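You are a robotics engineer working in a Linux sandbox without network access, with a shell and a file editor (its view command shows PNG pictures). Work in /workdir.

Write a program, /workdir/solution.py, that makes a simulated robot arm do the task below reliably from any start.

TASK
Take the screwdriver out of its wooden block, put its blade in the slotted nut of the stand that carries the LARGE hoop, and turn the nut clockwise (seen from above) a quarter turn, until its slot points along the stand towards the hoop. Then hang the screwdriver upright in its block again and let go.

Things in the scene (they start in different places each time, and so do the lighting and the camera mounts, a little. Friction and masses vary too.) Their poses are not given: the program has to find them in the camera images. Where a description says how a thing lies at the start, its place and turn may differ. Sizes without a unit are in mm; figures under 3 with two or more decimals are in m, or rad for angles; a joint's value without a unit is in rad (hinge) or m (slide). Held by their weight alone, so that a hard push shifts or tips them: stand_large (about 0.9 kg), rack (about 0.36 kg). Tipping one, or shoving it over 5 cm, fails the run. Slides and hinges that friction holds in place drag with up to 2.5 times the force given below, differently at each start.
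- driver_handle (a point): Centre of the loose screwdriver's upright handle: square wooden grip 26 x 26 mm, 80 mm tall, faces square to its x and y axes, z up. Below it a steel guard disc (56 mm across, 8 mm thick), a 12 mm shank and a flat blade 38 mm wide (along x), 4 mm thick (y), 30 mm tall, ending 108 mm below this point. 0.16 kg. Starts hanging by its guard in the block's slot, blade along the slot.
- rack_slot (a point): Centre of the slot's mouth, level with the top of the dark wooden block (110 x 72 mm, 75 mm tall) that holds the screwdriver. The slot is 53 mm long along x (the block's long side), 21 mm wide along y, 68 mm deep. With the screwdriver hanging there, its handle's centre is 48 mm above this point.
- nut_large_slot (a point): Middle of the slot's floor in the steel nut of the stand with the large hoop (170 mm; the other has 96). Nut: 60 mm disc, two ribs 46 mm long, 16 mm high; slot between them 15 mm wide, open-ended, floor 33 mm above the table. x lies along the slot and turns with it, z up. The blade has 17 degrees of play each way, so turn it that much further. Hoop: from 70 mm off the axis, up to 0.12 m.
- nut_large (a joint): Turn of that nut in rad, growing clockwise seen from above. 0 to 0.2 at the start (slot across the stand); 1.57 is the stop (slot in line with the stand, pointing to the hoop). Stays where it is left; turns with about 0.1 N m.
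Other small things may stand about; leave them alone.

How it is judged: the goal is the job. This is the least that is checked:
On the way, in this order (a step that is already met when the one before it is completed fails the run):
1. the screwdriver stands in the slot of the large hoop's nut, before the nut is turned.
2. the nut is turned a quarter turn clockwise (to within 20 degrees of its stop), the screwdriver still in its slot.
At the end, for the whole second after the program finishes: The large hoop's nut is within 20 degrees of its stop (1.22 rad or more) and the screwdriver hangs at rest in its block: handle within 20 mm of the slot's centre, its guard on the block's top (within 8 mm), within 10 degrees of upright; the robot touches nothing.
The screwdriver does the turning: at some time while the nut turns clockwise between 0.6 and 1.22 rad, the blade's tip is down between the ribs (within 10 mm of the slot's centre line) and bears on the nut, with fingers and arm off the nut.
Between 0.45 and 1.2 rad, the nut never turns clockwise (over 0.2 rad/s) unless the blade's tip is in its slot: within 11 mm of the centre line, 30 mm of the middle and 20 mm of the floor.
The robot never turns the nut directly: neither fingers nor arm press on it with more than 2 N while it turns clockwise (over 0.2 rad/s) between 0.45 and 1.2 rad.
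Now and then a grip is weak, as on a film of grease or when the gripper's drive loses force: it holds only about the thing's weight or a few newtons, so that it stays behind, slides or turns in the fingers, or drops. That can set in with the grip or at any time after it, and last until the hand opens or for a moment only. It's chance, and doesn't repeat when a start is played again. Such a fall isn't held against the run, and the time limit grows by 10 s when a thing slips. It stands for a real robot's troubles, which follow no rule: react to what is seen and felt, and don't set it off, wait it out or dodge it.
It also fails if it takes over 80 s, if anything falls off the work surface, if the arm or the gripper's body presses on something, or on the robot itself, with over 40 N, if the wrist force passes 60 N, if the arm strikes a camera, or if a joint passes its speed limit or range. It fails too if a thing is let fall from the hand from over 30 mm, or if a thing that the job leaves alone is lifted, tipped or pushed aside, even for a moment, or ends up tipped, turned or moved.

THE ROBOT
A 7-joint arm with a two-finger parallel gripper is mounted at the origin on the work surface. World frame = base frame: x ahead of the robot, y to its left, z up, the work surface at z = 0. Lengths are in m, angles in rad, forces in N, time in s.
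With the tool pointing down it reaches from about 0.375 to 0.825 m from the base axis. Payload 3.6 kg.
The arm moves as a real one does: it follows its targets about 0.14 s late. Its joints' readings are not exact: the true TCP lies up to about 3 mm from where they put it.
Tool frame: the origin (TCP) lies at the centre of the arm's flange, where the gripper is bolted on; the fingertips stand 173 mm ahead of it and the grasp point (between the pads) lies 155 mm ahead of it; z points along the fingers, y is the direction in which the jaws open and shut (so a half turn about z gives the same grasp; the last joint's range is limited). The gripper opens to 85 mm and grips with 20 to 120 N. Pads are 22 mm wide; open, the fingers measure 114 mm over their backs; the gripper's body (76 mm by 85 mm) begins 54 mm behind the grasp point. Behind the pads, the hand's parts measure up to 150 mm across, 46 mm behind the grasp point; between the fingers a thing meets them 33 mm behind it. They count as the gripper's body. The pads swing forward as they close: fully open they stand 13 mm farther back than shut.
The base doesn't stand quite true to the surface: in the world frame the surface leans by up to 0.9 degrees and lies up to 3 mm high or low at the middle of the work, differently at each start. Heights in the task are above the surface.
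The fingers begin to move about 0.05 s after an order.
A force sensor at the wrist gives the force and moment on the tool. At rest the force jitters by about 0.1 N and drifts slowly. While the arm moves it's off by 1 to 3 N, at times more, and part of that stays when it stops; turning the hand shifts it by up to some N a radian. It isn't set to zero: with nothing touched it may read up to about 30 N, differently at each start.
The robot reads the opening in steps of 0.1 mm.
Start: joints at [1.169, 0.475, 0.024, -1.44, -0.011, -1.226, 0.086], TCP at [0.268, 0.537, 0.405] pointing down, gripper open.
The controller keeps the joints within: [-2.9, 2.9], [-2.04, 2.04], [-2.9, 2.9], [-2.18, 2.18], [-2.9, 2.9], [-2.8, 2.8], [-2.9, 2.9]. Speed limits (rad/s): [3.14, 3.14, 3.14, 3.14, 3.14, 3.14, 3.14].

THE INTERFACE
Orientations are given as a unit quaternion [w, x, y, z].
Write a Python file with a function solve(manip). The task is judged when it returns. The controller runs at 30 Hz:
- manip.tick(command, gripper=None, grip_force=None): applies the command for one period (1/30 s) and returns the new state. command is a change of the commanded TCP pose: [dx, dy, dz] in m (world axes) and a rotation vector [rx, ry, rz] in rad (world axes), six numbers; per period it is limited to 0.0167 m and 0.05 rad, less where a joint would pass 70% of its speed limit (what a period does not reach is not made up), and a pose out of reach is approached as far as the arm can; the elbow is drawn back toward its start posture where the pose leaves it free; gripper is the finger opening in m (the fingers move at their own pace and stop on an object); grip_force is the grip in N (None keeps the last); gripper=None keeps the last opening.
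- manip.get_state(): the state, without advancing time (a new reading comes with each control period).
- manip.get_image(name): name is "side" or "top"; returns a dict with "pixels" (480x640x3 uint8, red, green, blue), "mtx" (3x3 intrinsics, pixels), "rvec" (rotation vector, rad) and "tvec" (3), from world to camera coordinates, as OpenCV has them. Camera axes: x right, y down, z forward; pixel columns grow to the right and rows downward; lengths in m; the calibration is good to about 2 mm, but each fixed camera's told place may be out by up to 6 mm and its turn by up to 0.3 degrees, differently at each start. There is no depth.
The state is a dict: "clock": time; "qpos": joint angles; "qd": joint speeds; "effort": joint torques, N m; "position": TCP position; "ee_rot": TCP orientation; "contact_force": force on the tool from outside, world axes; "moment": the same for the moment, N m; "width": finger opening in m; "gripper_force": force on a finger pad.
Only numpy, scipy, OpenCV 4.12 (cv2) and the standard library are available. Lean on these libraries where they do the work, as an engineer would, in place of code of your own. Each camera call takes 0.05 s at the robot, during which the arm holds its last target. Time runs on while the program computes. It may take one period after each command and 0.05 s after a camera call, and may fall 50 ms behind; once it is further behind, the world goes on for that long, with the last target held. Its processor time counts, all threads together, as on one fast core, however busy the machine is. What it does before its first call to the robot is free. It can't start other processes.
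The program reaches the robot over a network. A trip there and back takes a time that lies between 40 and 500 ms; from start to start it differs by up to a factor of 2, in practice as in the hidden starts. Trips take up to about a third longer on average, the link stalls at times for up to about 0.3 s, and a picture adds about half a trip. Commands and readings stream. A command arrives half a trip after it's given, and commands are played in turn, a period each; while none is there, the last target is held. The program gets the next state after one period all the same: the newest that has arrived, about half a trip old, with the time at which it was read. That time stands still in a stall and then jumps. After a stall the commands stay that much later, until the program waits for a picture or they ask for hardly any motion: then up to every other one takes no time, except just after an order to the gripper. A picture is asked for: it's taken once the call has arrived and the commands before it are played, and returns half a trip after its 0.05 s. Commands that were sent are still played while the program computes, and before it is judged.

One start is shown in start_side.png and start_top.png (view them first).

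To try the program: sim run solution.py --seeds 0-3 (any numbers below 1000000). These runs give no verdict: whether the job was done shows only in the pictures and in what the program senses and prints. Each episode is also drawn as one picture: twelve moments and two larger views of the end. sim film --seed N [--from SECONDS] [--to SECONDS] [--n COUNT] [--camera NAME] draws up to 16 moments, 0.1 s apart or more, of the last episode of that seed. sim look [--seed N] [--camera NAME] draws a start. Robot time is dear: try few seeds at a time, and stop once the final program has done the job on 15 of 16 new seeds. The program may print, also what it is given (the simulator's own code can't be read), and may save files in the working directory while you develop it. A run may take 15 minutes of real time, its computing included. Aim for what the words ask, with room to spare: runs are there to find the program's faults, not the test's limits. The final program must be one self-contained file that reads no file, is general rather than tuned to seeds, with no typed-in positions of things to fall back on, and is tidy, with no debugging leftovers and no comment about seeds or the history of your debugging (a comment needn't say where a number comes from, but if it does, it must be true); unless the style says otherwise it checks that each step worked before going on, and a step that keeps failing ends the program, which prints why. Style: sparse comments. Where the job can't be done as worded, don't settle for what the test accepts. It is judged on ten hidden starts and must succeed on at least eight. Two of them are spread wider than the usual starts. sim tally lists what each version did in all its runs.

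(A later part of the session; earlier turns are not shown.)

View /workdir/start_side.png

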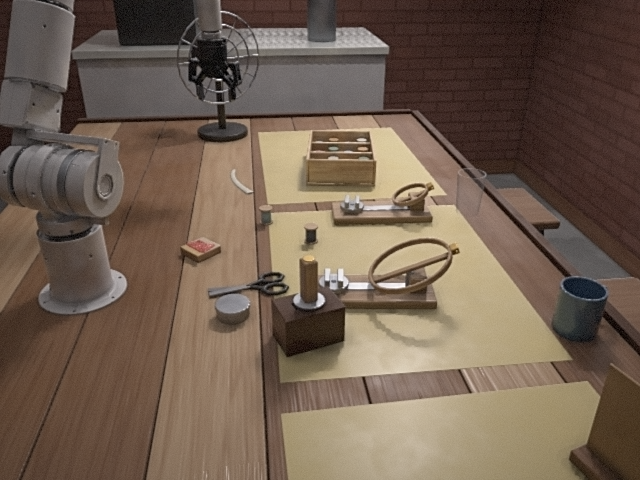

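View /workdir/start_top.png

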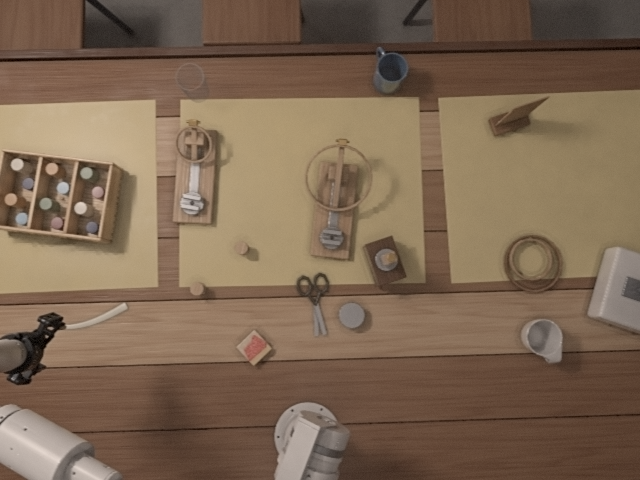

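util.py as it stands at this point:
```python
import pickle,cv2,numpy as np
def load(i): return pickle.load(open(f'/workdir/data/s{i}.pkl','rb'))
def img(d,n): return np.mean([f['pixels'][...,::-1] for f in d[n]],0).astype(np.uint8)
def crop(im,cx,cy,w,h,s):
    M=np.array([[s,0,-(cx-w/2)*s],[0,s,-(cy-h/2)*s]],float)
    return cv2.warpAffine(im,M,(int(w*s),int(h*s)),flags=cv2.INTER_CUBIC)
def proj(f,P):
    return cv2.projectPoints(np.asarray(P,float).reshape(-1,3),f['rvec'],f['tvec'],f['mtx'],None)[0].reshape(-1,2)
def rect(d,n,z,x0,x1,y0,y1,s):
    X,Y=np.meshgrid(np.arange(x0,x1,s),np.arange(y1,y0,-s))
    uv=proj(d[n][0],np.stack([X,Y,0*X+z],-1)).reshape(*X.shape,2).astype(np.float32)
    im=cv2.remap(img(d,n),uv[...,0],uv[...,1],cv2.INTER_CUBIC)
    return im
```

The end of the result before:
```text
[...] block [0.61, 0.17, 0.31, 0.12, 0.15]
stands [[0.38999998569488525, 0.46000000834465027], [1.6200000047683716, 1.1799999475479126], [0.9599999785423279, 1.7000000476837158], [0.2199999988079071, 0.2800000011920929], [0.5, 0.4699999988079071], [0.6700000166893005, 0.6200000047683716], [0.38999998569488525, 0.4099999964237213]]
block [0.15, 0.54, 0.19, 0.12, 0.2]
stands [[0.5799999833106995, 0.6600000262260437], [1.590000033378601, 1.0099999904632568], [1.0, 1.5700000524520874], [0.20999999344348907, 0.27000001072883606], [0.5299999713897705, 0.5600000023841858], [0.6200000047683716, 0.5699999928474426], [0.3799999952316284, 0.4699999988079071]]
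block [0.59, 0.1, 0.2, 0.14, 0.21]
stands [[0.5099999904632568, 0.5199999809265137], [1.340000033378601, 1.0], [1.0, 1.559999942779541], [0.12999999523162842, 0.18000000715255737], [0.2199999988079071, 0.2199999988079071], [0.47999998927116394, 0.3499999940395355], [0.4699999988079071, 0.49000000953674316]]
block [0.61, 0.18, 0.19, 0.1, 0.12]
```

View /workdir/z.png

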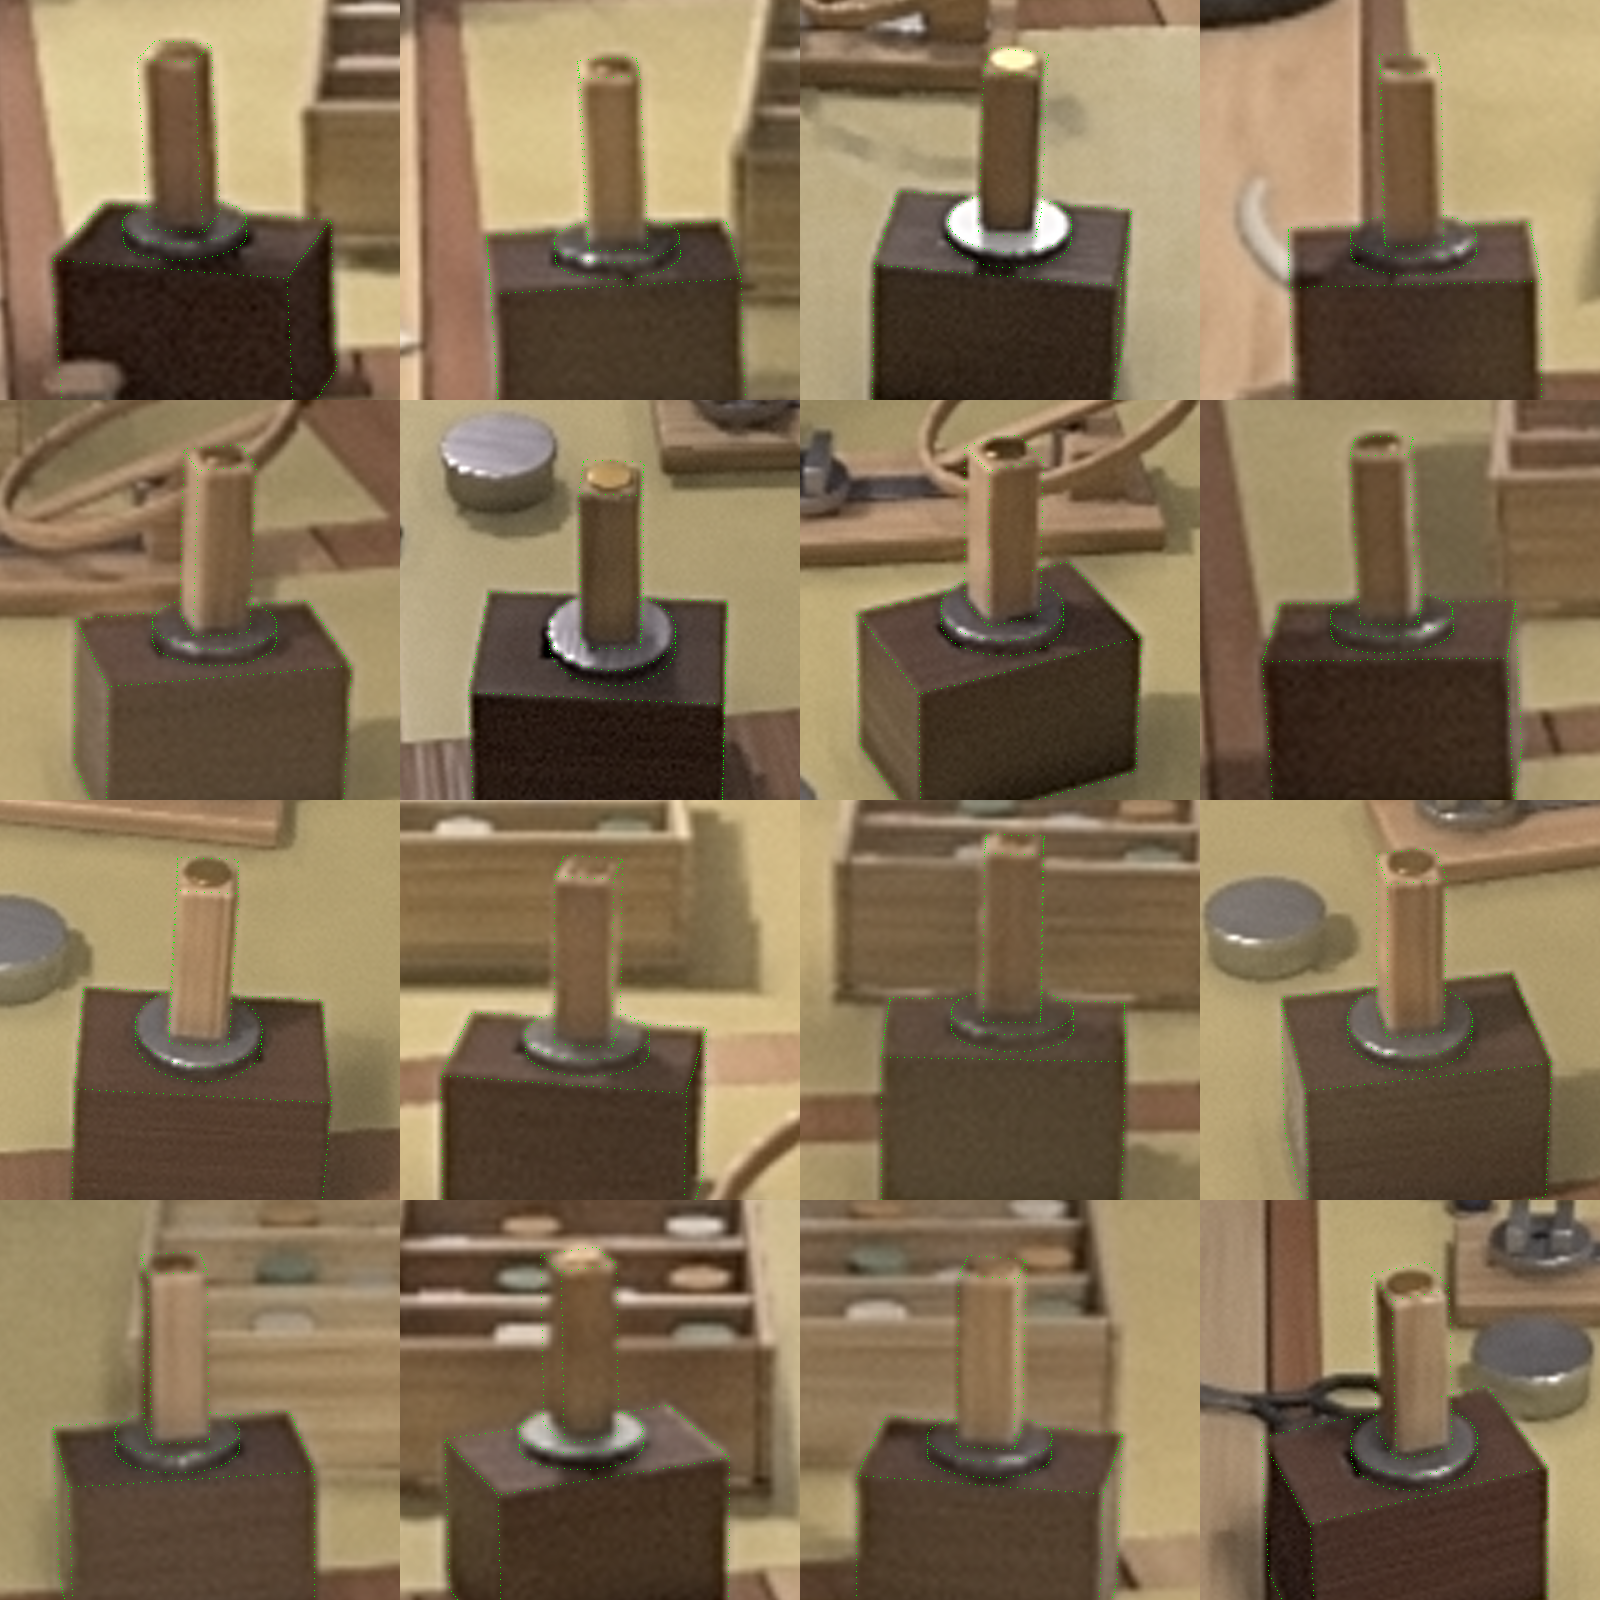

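```bash
cd /workdir; cat > p_exp.py <<'E'
DT = 1 / 30
DOWN = np.diag([1.0, -1.0, -1.0])

def wrap(a, period=2 * np.pi):
    return (a + period / 2) % period - period / 2

class Arm:
    def __init__(self, manip):
        self.manip = manip
        self.state = manip.get_state()
        self.pos, self.R = self.pose()
        self.trim = np.zeros(3)
    def pose(self):
        return np.array(self.state["position"]), Rot.from_quat(self.state["ee_rot"], scalar_first=True).as_matrix()
    def step(self, pos=None, R=None, **grip):
        pos = self.pos if pos is None else pos
        R = self.R if R is None else R
        self.state = self.manip.tick(np.r_[pos - self.pos, Rot.from_matrix(R @ self.R.T).as_rotvec()], **grip)
        self.pos, self.R = pos, R
    def wait(self, t, **grip):
        for _ in range(round(t / DT)): self.step(**grip)
    def move(self, pos, yaw, speed=.3, spin=1.0, polar=False):
        p0, y0, R0 = self.pos, self.yaw, self.R
        lean = Rot.from_matrix((rz(y0) @ DOWN).T @ R0).as_rotvec()
        T = max(1.5*np.linalg.norm(pos - p0) / speed, 1.5*abs(yaw - y0) / spin, .3)
        for s in np.linspace(0, 1, int(T / DT) + 2)[1:]:
            s = s * s * (3 - 2 * s)
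            p = p0 + s * (pos - p0)
            if polar:
                r=(1-s)*np.hypot(*p0[:2])+s*np.hypot(*pos[:2]);a=(1-s)*np.arctan2(p0[1],p0[0])+s*np.arctan2(pos[1],pos[0])
                p[:2]=r*np.cos(a),r*np.sin(a)
            self.step(p, rz(y0 + s * (yaw - y0)) @ DOWN @ Rot.from_rotvec(lean * (1 - s)).as_matrix())
        self.yaw = yaw

def solve(manip):
    arm=Arm(manip);arm.yaw=np.arctan2(arm.R[1,0],arm.R[0,0])
    sc=Scene({n:View(manip.get_image(n),manip.get_image(n)) for n in('top','side')})
    def rep(s):
        arm.wait(.7);p,R=arm.pose();print(s,'t %.1f'%arm.state['clock'],((p-arm.pos)*1000).round(1),Rot.from_matrix(R@arm.R.T).as_rotvec().round(4),arm.state['qpos'].round(2),arm.state['contact_force'].round(1),arm.state['width'],arm.state['gripper_force'])
    g=sc.place('guard',.141+.155);Z=np.array([0,0,1.]);yb=sc.block_yaw
    arm.step(gripper=.07)
    arm.move(g+.11*Z,yb,polar=True);rep('above')
    arm.move(g,yb,.12);rep('down');manip.get_image('side')
    arm.wait(.8,gripper=0.,grip_force=40);rep('closed')
    arm.move(g+.025*Z,yb,.06);rep('lift');manip.get_image('side')
    L=.141-.015+.155
    arm.move(np.r_[g[:2],.14+L],yb,.15);rep('up');manip.get_image('side')
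    n=sc.place('nut',.033)
    arm.move(np.r_[n[:2],.14+L],yb,polar=True);rep('over');manip.get_image('side');manip.get_image('top')
    ys=sc.stand_yaw+np.pi/2-.1
    arm.move(np.r_[n[:2],.14+L],ys);rep('rot');manip.get_image('side')
    arm.move(n+(L+.03)*Z,ys,.12);rep('hover');manip.get_image('side')
    f0=arm.state['contact_force'][2]
    while arm.pos[2]>n[2]+L-.008 and arm.state['contact_force'][2]-f0<4:
        arm.step(arm.pos-Z*(.015 if arm.pos[2]>n[2]+L+.02 else .008)*DT)
    print('touch',arm.pose()[0][2]-n[2]-L)
    arm.move(np.r_[arm.pos[:2],arm.pose()[0][2]+.002],ys);rep('in');manip.get_image('side')
    arm.move(arm.pos,sc.stand_yaw-.33,spin=.6);rep('turned');manip.get_image('side')
    arm.move(arm.pos,sc.stand_yaw);
    arm.move(np.r_[n[:2],.14+L],sc.stand_yaw,.15);rep('out');manip.get_image('side')
    arm.move(np.r_[g[:2],.14+L],yb,polar=True)
    arm.move(np.r_[g[:2],.09+L],yb,.15);rep('overrack');manip.get_image('side');manip.get_image('top')
    arm.move(g+.001*Z,yb,.04);rep('hung')
    arm.wait(.6,gripper=.07)
    arm.move(g+.11*Z,yb,.15);rep('end');manip.get_image('side');manip.get_image('top')
E
cat > p_log.py <<'E'

_solve = solve
class _Log:
    def __init__(s, m): s.m, s.ticks, s.images = m, [], []
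    def get_state(s): return s.m.get_state()
    def tick(s, c, **k):
        st = s.m.tick(c, **k); s.ticks.append((np.array(c), k, st)); return st
    def get_image(s, n):
        f = s.m.get_image(n); s.images.append((n, len(s.ticks), f, s.m.get_state())); return f
def solve(manip):
    import pickle, os, time
    np.set_printoptions(suppress=True, linewidth=170, legacy='1.25')
    m = _Log(manip); name = '/workdir/logs/%d_%d.pkl' % (time.time(), os.getpid()); print('LOG', name)
    try: _solve(m)
    finally: pickle.dump((m.ticks, m.images), open(name, 'wb'))
E
cat > run.sh <<'E'
#!/bin/bash
# usage: run.sh program seeds
mkdir -p logs; sim run $1 --seeds $2 > last.txt; cat last.txt >> all.txt
python3 - <<'P'
import re,os
s=None
for l in open('/workdir/last.txt'):
    m=re.match(r'seed (\d+)',l)
    if m: s=m.group(1)
    m=re.search(r'LOG (\S+)',l)
    if m and os.path.exists(m.group(1)): os.rename(m.group(1),f'/workdir/logs/s{s}.pkl')
    elif not m: print(l,end='')
P
E
chmod +x run.sh; sed -i "/print('   ',name/d;/print('stands'/d;/print('block'/d" p_scene.py; cat p_vis.py p_scene.py p_exp.py p_log.py > dev.py; ./run.sh dev.py 0-2
```

```text
seed 0: ran (45.32 s, 0.92 s of it while the program computed)
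  peaks (forces smoothed over 0.04 s; joint_speed as a share of its limit): {'wrist_N': 31.78, 'joint_speed': 0.3}
  printed:
    above t 5.1 [-0.   2.1  1.7] [-0.0044  0.0001  0.0017] [ 0.91  0.45 -0.22 -1.51  0.1  -1.2   1.08] [  9.6   6.7 -20.2] 0.070065 0.0
    down t 7.2 [ 1.9 -0.2  0.4] [-0.0063  0.0014 -0.0032] [ 0.83  0.53 -0.11 -1.67  0.07 -0.95  1.11] [  9.5   7.3 -19.5] 0.070065 0.0
    closed t 9.0 [ 1.9 -0.2  1.8] [-0.0044 -0.0005 -0.0031] [ 0.81  0.52 -0.08 -1.68  0.04 -0.95  1.13] [ 10.    6.9 -15. ] 0.02565 40.002243518829346
    lift t 10.3 [ 1.9 -0.2  1.6] [-0.0046 -0.     -0.0033] [ 0.8   0.49 -0.06 -1.65  0.03 -1.    1.14] [  9.6   6.7 -21.1] 0.02565 39.32224452495575
    up t 12.4 [ 1.9 -0.3  1.5] [-0.0048  0.0002 -0.0032] [ 0.78  0.39 -0.03 -1.52  0.01 -1.23  1.16] [  9.8   6.9 -21.7] 0.02565 39.32257533073425
    over t 14.6 [1.3 1.5 1.6] [-0.0034  0.0008  0.0002] [ 0.42  0.3  -0.12 -1.67  0.03 -1.18  0.7 ] [  9.5   6.8 -21.3] 0.02565 39.338107109069824
    rot t 18.4 [ 0.7 -0.8  2.3] [ 0.0001 -0.0055 -0.0031] [ 0.27  0.26  0.07 -1.71 -0.02 -1.17 -0.92] [  5.7  11.9 -21.2] 0.02565 39.29206430912018
    hover t 20.5 [ 1.4 -0.4  1.3] [ 0.0002 -0.0038 -0.0032] [ 0.32  0.35  0.01 -1.81 -0.   -0.98 -0.94] [  5.4  12.  -21.3] 0.02565 39.29541528224945
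    touch 0.001303417189997269
    in t 25.6 [ 1.1 -0.5 -1.7] [-0.0013  0.0005 -0.0053] [ 0.37  0.4  -0.05 -1.83  0.02 -0.91 -0.96] [  5.7  11.9 -21.6] 0.02565 39.26789402961731
    turned t 31.1 [2.4 0.2 1.4] [-0.0039 -0.0008 -0.0029] [ 0.52  0.44 -0.26 -1.78  0.13 -0.93  0.74] [  9.2   7.8 -22.7] 0.02565 40.51337420940399
    out t 33.9 [ 1.8 -0.3  1.4] [-0.0047 -0.0006 -0.0032] [ 0.41  0.29 -0.1  -1.68  0.03 -1.18  0.5 ] [  9.7   8.1 -21.1] 0.02565 39.279904961586
    overrack t 36.8 [ 1.9 -0.2  1.8] [-0.0045 -0.0004 -0.0032] [ 0.76  0.43 -0.01 -1.6  -0.   -1.11  1.17] [  9.7   7.2 -21.1] 0.02565 39.25835072994232
    hung t 40.9 [ 1.8 -0.3  1.6] [-0.0047  0.     -0.0032] [ 0.77  0.51 -0.02 -1.69  0.01 -0.95  1.16] [  9.5   7.3 -21. ] 0.02565 39.26049470901489
    end t 43.3 [ 1.9 -0.3  1.5] [-0.0048  0.0003 -0.0034] [ 0.76  0.4  -0.01 -1.55  0.   -1.2   1.16] [  9.5   6.8 -19.7] 0.06993 0.0
seed 1: ran (48.71 s, 0.93 s of it while the program computed)
  peaks (forces smoothed over 0.04 s; joint_speed as a share of its limit): {'wrist_N': 11.5, 'joint_speed': 0.29}
  printed:
    above t 4.2 [2.1 1.1 2.2] [-0.0058 -0.0051  0.0001] [ 0.9   0.49 -0.17 -1.44  0.07 -1.22  0.71] [ -1.2 -11.4  -5.4] 0.070065 0.0
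    down t 6.3 [ 3.7 -1.5  2.8] [-0.005  -0.0058 -0.0045] [ 0.84  0.57 -0.08 -1.6   0.04 -0.97  0.73] [ -1.9 -11.   -5.3] 0.070065 0.0
    closed t 8.1 [ 3.7 -1.4  3.8] [-0.0028 -0.0078 -0.0045] [ 0.82  0.56 -0.05 -1.61  0.02 -0.97  0.75] [ -1.2 -11.2  -5. ] 0.025515 39.53381896018982
    lift t 9.4 [ 3.6 -1.5  3.8] [-0.0039 -0.0068 -0.0045] [ 0.81  0.53 -0.03 -1.58  0.01 -1.02  0.76] [ -1.5 -11.4  -6.5] 0.025515 39.35974359512329
    up t 11.5 [ 3.6 -1.5  3.8] [-0.0038 -0.0068 -0.0045] [ 0.79  0.44 -0.01 -1.45 -0.   -1.25  0.77] [ -1.3 -11.2  -6.6] 0.025515 39.366888999938965
    over t 16.2 [ 4.5 -1.7  3.4] [-0.0036 -0.007  -0.0038] [-0.5   0.61  0.02 -1.16 -0.01 -1.36 -0.51] [ -1.7 -11.4  -6.7] 0.025515 39.38921570777893
    rot t 19.9 [ 2.9 -1.3  5.6] [ 0.0052 -0.0051 -0.0045] [-0.64  0.58  0.25 -1.21 -0.13 -1.37 -2.05] [  2.5 -10.   -6.5] 0.025515 39.41345751285553
    hover t 21.9 [ 3.1 -1.2  3. ] [ 0.0081 -0.0014 -0.0043] [-0.58  0.64  0.15 -1.31 -0.09 -1.19 -2.08] [ 2.6 -9.7 -6.6] 0.025515 39.403663873672485
    touch 0.0037280822235968847
    in t 26.8 [ 3.5 -1.4  3. ] [ 0.0081 -0.0016 -0.0045] [-0.54  0.67  0.08 -1.32 -0.05 -1.15 -2.11] [ 2.6 -9.8 -6.3] 0.025515 39.36676561832428
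    turned t 32.4 [ 3.8 -1.5  3.4] [-0.0046 -0.0063 -0.0046] [-0.44  0.71 -0.1  -1.29  0.07 -1.14 -0.39] [ -1.6 -10.7  -7.4] 0.025515 39.35893356800079
    out t 35.0 [ 3.7 -1.6  3.9] [-0.0025 -0.0075 -0.0045] [-0.52  0.61  0.05 -1.17 -0.03 -1.36 -0.65] [ -0.9 -11.8  -6.5] 0.025515 39.65016782283783
    overrack t 40.2 [ 3.5 -1.7  3.7] [-0.0039 -0.0067 -0.0045] [ 0.75  0.46  0.06 -1.54 -0.04 -1.14  0.8 ] [ -1.5 -11.   -6.2] 0.025515 39.56574082374573
    hung t 44.4 [ 3.5 -1.7  3.7] [-0.004  -0.0067 -0.0045] [ 0.78  0.55  0.01 -1.62 -0.01 -0.97  0.78] [ -1.4 -11.3  -6.3] 0.025515 39.57063674926758
    end t 46.8 [ 3.6 -1.6  3.7] [-0.0038 -0.0067 -0.0046] [ 0.78  0.45  0.01 -1.48 -0.01 -1.21  0.78] [ -1.2 -11.5  -5.1] 0.06993 0.0
seed 2: ran (47.53 s, 0.87 s of it while the program computed)
  peaks (forces smoothed over 0.04 s; joint_speed as a share of its limit): {'wrist_N': 22.85, 'joint_speed': 0.31}
  printed:
    above t 6.0 [1.2 3.  0.4] [-0.0034  0.0024  0.0052] [ 0.16  0.39 -0.26 -1.6   0.1  -1.16  0.15] [ -1.8  -4.1 -17.1] 0.070065 0.0
    down t 8.1 [ 0.8 -0.7 -0.8] [-0.004   0.0047 -0.0017] [ 0.07  0.49 -0.14 -1.76  0.08 -0.9   0.17] [ -1.6  -5.  -16.8] 0.070065 0.0
    closed t 9.8 [ 0.8 -0.8  0.6] [-0.0042  0.0021 -0.0024] [ 0.05  0.48 -0.1  -1.77  0.06 -0.9   0.19] [ -1.6  -5.5 -11.9] 0.025785 39.52177047729492
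    lift t 11.2 [ 0.7 -0.7  0.3] [-0.0041  0.0025 -0.0017] [ 0.03  0.44 -0.09 -1.75  0.04 -0.96  0.2 ] [ -1.5  -5.2 -18.6] 0.025785 38.851754665374756
    up t 13.3 [ 0.7 -0.7  0.3] [-0.0041  0.0027 -0.0016] [ 0.02  0.33 -0.06 -1.62  0.02 -1.19  0.22] [ -1.5  -5.  -18.7] 0.025785 38.848267793655396
    over t 16.3 [-0.1 -1.7  0.9] [-0.0044  0.0018 -0.0019] [ 0.73  0.26  0.07 -1.72 -0.02 -1.17  1.08] [ -1.3  -4.9 -18.3] 0.025785 38.89441251754761
    rot t 20.1 [ 0.6 -1.   0. ] [-0.0036 -0.0035 -0.0012] [ 0.69  0.25  0.13 -1.73 -0.04 -1.17 -0.48] [ -0.2  -4.2 -18.7] 0.025785 38.851667046546936
    hover t 22.2 [ 0.2 -1.2 -0.1] [-0.0037 -0.003  -0.0016] [ 0.76  0.34  0.03 -1.83 -0.02 -0.97 -0.5 ] [ -0.5  -4.2 -18.4] 0.025785 38.85667383670807
    touch 0.004186448042793833
    in t 26.7 [ 0.4 -1.  -2.1] [-0.0042 -0.0032 -0.0025] [ 0.82  0.39 -0.05 -1.84  0.02 -0.91 -0.53] [  0.6  -3.4 -11.6] 0.025785 39.647385478019714
    turned t 32.3 [ 0.6 -0.3  0.1] [-0.0038  0.0044 -0.0014] [ 0.97  0.43 -0.25 -1.79  0.13 -0.94  1.17] [ -1.8  -5.  -19.7] 0.025785 39.86032962799072
    out t 35.1 [ 0.8 -0.7  0.4] [-0.0043  0.0021 -0.0016] [ 0.87  0.29 -0.1  -1.68  0.03 -1.18  0.93] [ -1.9  -5.1 -18.8] 0.025785 38.87163519859314
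    overrack t 38.7 [ 1.  -0.6 -0. ] [-0.0036  0.0032 -0.0015] [ 0.09  0.4  -0.16 -1.67  0.06 -1.08  0.18] [ -1.9  -5.  -18.6] 0.025785 38.85728180408478
    hung t 43.0 [ 0.7 -0.7  0.1] [-0.0041  0.0031 -0.0016] [ 0.03  0.47 -0.08 -1.78  0.04 -0.9   0.2 ] [ -1.7  -5.  -18.2] 0.025785 38.875733613967896
    end t 45.4 [ 0.7 -0.7  0.2] [-0.0041  0.0031 -0.0017] [ 0.01  0.35 -0.06 -1.64  0.02 -1.16  0.22] [ -1.9  -4.6 -17.1] 0.06993 0.0
seed 0 drawn, picture: /workdir/pics/film_19_0.png
seed 1 drawn, picture: /workdir/pics/film_19_1.png
seed 2 drawn, picture: /workdir/pics/film_19_2.png
3 run
```

```bash
cd /workdir; cat > plot.py <<'E'
import pickle,sys,cv2,numpy as np
from scipy.spatial.transform import Rotation as Rot
def panel(t,ys,name,W=1700,H=190):
    im=np.full((H,W,3),255,np.uint8);ys=np.array(ys).reshape(len(t),-1);lo,hi=ys.min(),ys.max()+1e-9
    X=((t-t[0])/(t[-1]-t[0])*(W-70)+60)
    for s in range(int(t[0])+1,int(t[-1])+1):
        x=int((s-t[0])/(t[-1]-t[0])*(W-70)+60);cv2.line(im,(x,0),(x,H),(230,)*3);cv2.putText(im,str(s),(x,H-2),0,.35,(0,0,0))
    for v in np.linspace(lo,hi,5):
        y=int(H-15-(v-lo)/(hi-lo)*(H-25));cv2.line(im,(60,y),(W,y),(230,)*3);cv2.putText(im,'%.3g'%v,(0,y+4),0,.4,(0,0,0))
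    for k in range(ys.shape[1]):
        cv2.polylines(im,[np.c_[X,H-15-(ys[:,k]-lo)/(hi-lo)*(H-25)].astype(np.int32)],False,[(0,0,255),(0,160,0),(255,0,0)][k],1,cv2.LINE_AA)
    cv2.putText(im,name,(70,15),0,.5,(0,0,0));return im
T,_=pickle.load(open(f'logs/s{sys.argv[1]}.pkl','rb'))
g=lambda k:np.array([s[2][k] for s in T]);t=g('clock')
cmd=np.cumsum([s[0][:3] for s in T],0);P=g('position')
m=(t>float(sys.argv[2]))&(t<float(sys.argv[3]));i=np.argmax(m)
R=Rot.from_quat(g('ee_rot'),scalar_first=True).as_matrix();yaw=np.unwrap(np.arctan2(R[:,1,0],R[:,0,0]))
cv2.imwrite(sys.argv[4] if len(sys.argv)>4 else 'z.png',np.vstack([panel(t[m],a[m],n) for a,n in [(np.c_[P[:,2],cmd[:,2]+P[0,2]]*1000,'z, cmd'),(np.clip((P-P[0]-cmd)[:,:2]*1000,-8,8),'xy err'),(yaw,'yaw'),(g('contact_force')-g('contact_force')[i],'F'),((g('moment')-g('moment')[i])[:,:2],'Mxy'),((g('moment')-g('moment')[i])[:,2],'Mz'),(g('gripper_force'),'grip'),(np.clip(g('width')*1000,22,30),'w')]]))
E
python3 plot.py 0 19 33; python3 plot.py 2 5 34 z2.png
```

View /workdir/z.png

View /workdir/z2.png

View /workdir/pics/film_19_0.png

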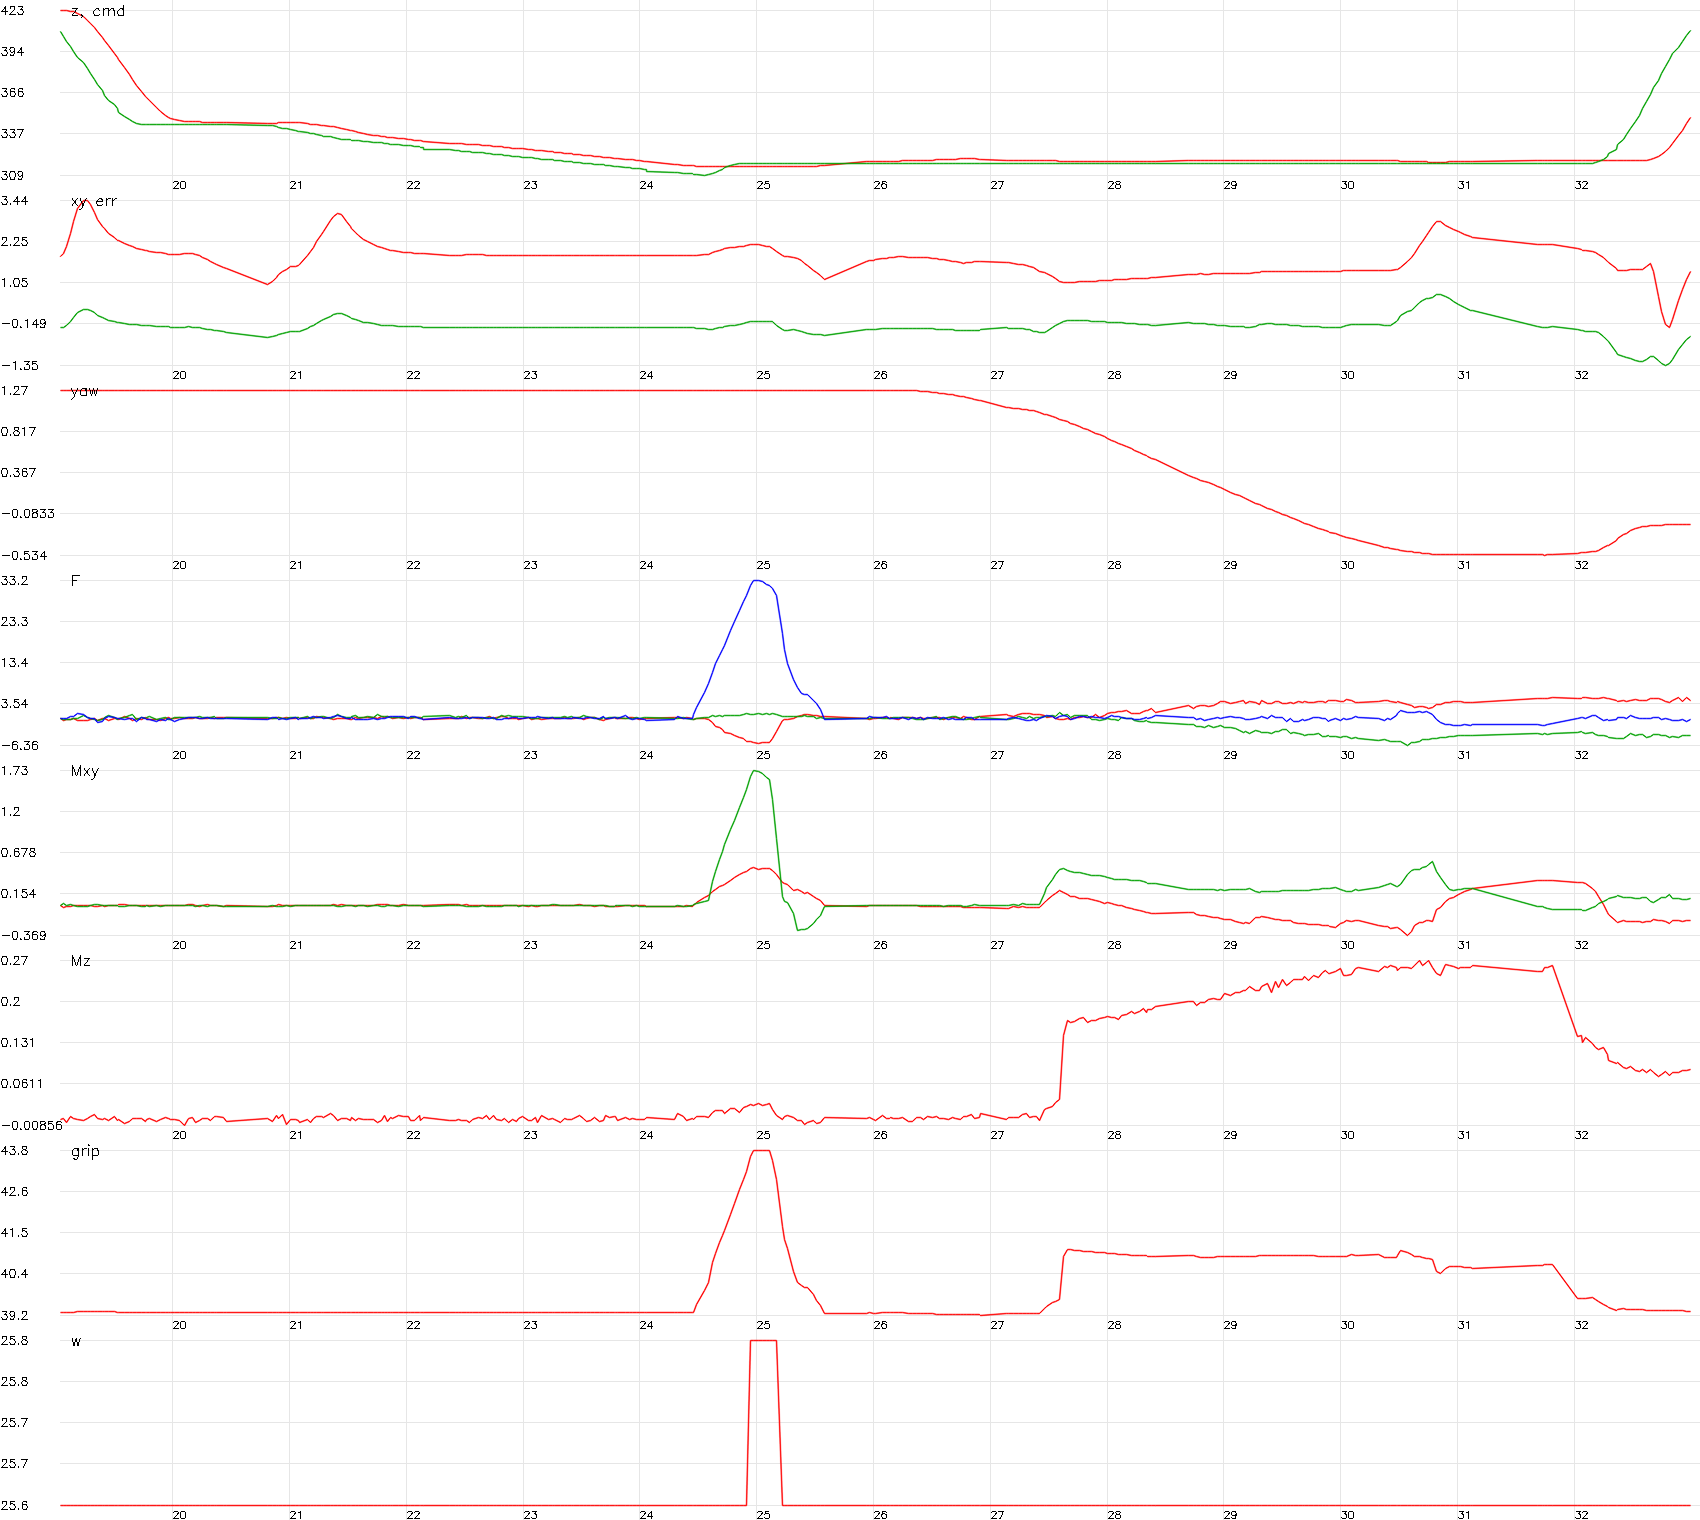

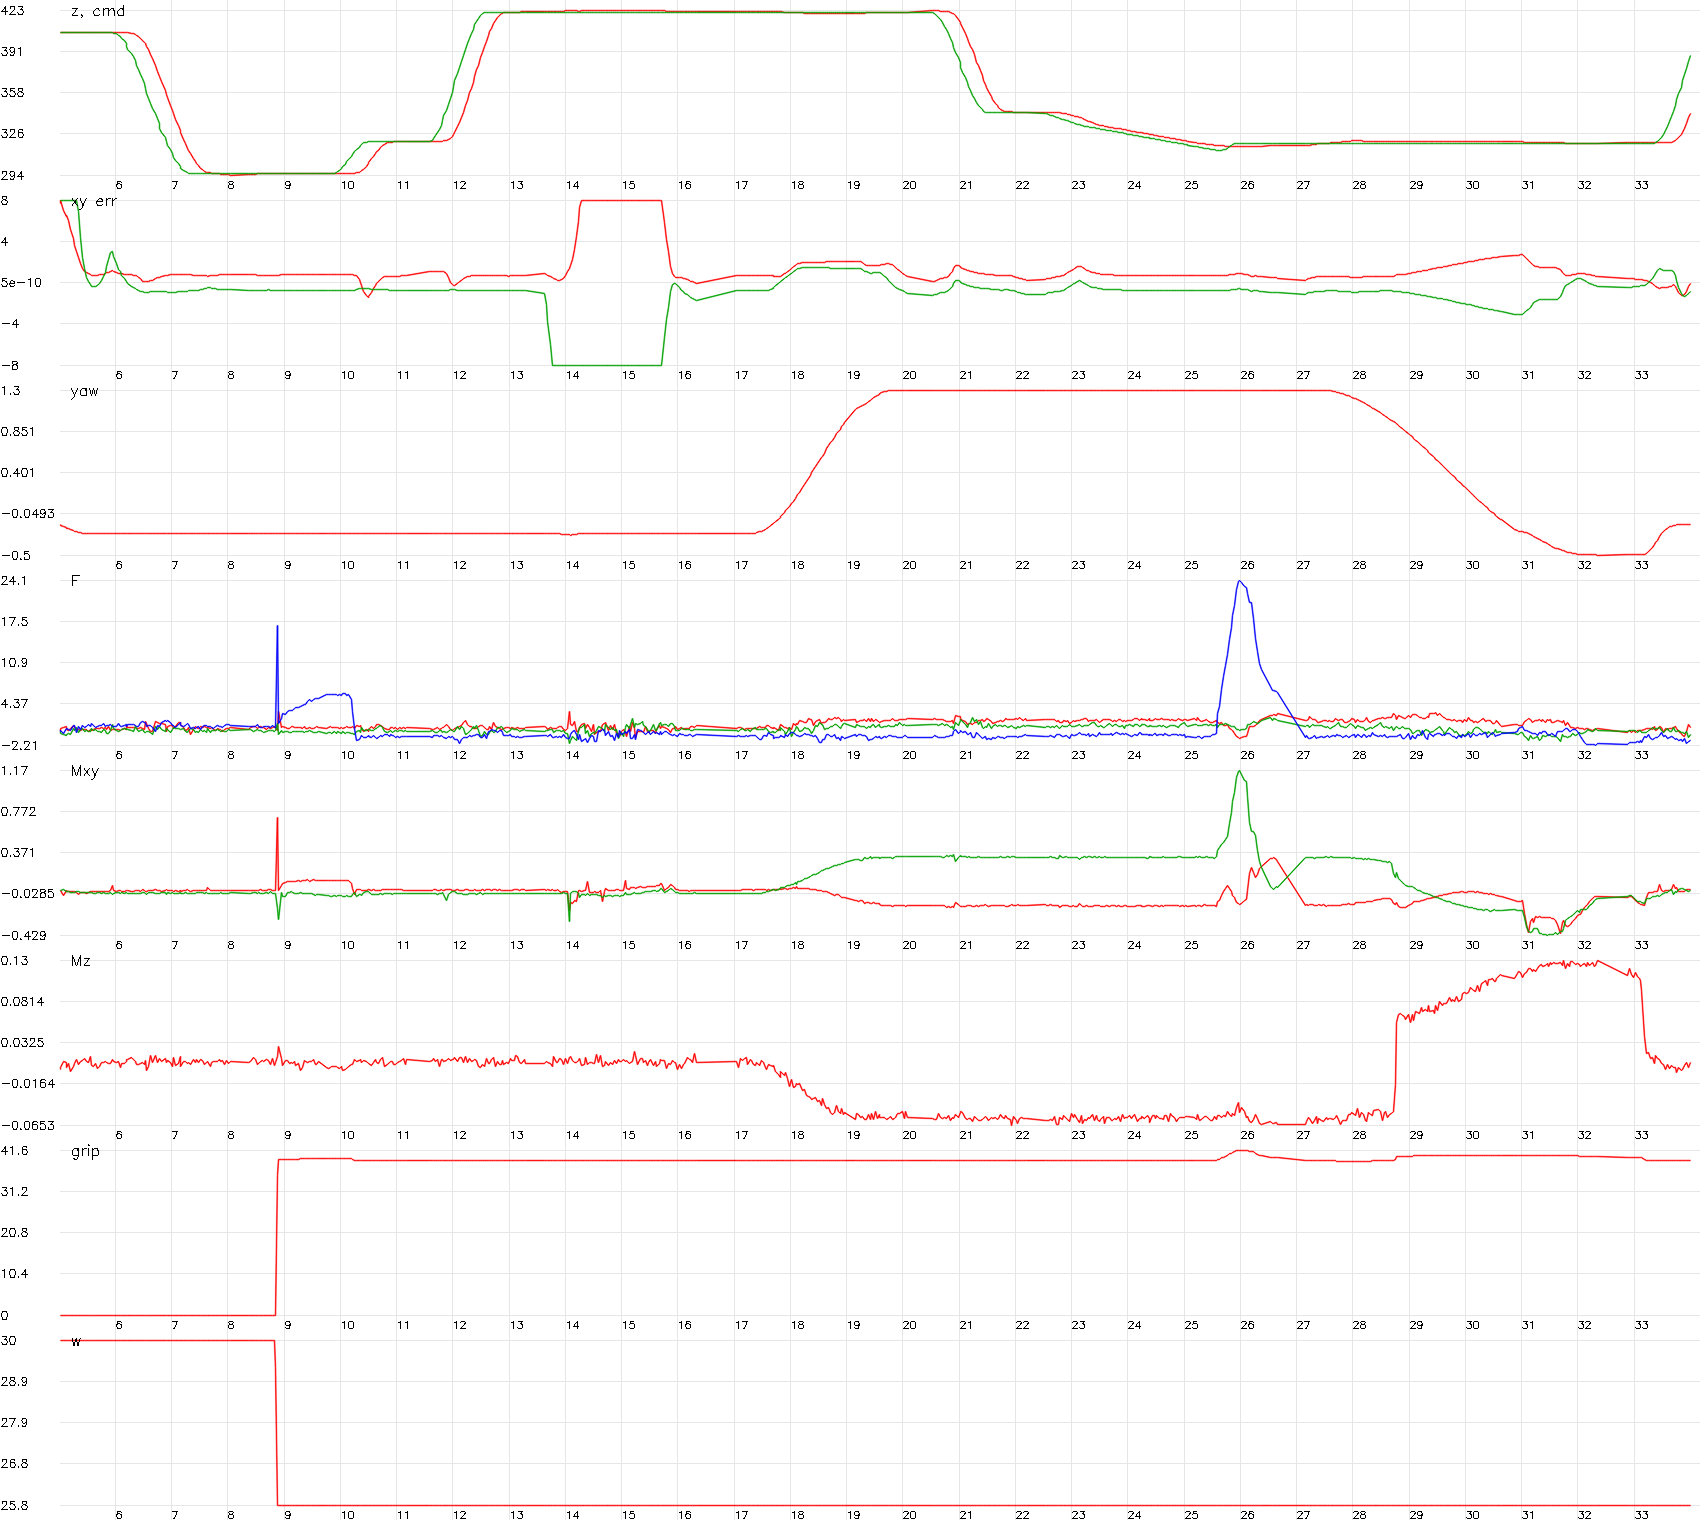

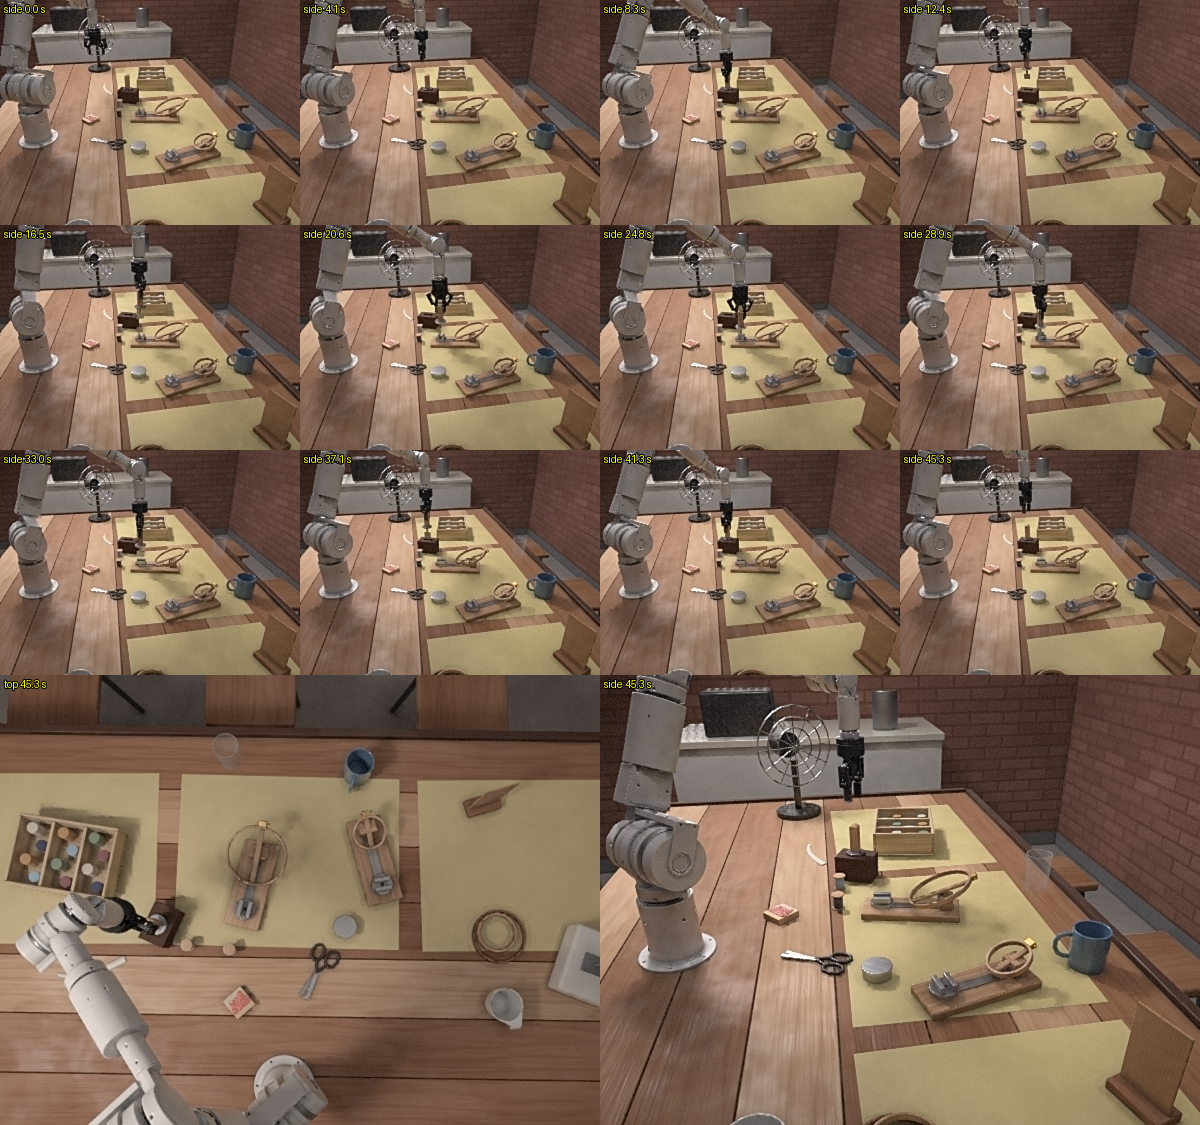

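```bash
cd /workdir; cat > t5.py <<'E'
exec(open('p_vis.py').read()+open('p_scene.py').read())
from util import *
rows=[]
for s in range(3):
    T,I=pickle.load(open(f'logs/s{s}.pkl','rb'));r=[]
    for n,k,f,st in I[4:]:
        if n!='side':continue
        v=View(f);p=T[k-1][2]['position']-[0,0,.21];c=v.project(p);sc=np.linalg.norm(p-v.eye)*2
        r.append(crop(f['pixels'][...,::-1],*c,170.5/sc,330.5/sc,sc)[:330,:170])
    rows.append(np.hstack(r))
cv2.imwrite('z.png',np.vstack(rows))
E
python3 t5.py
```

View /workdir/z.png

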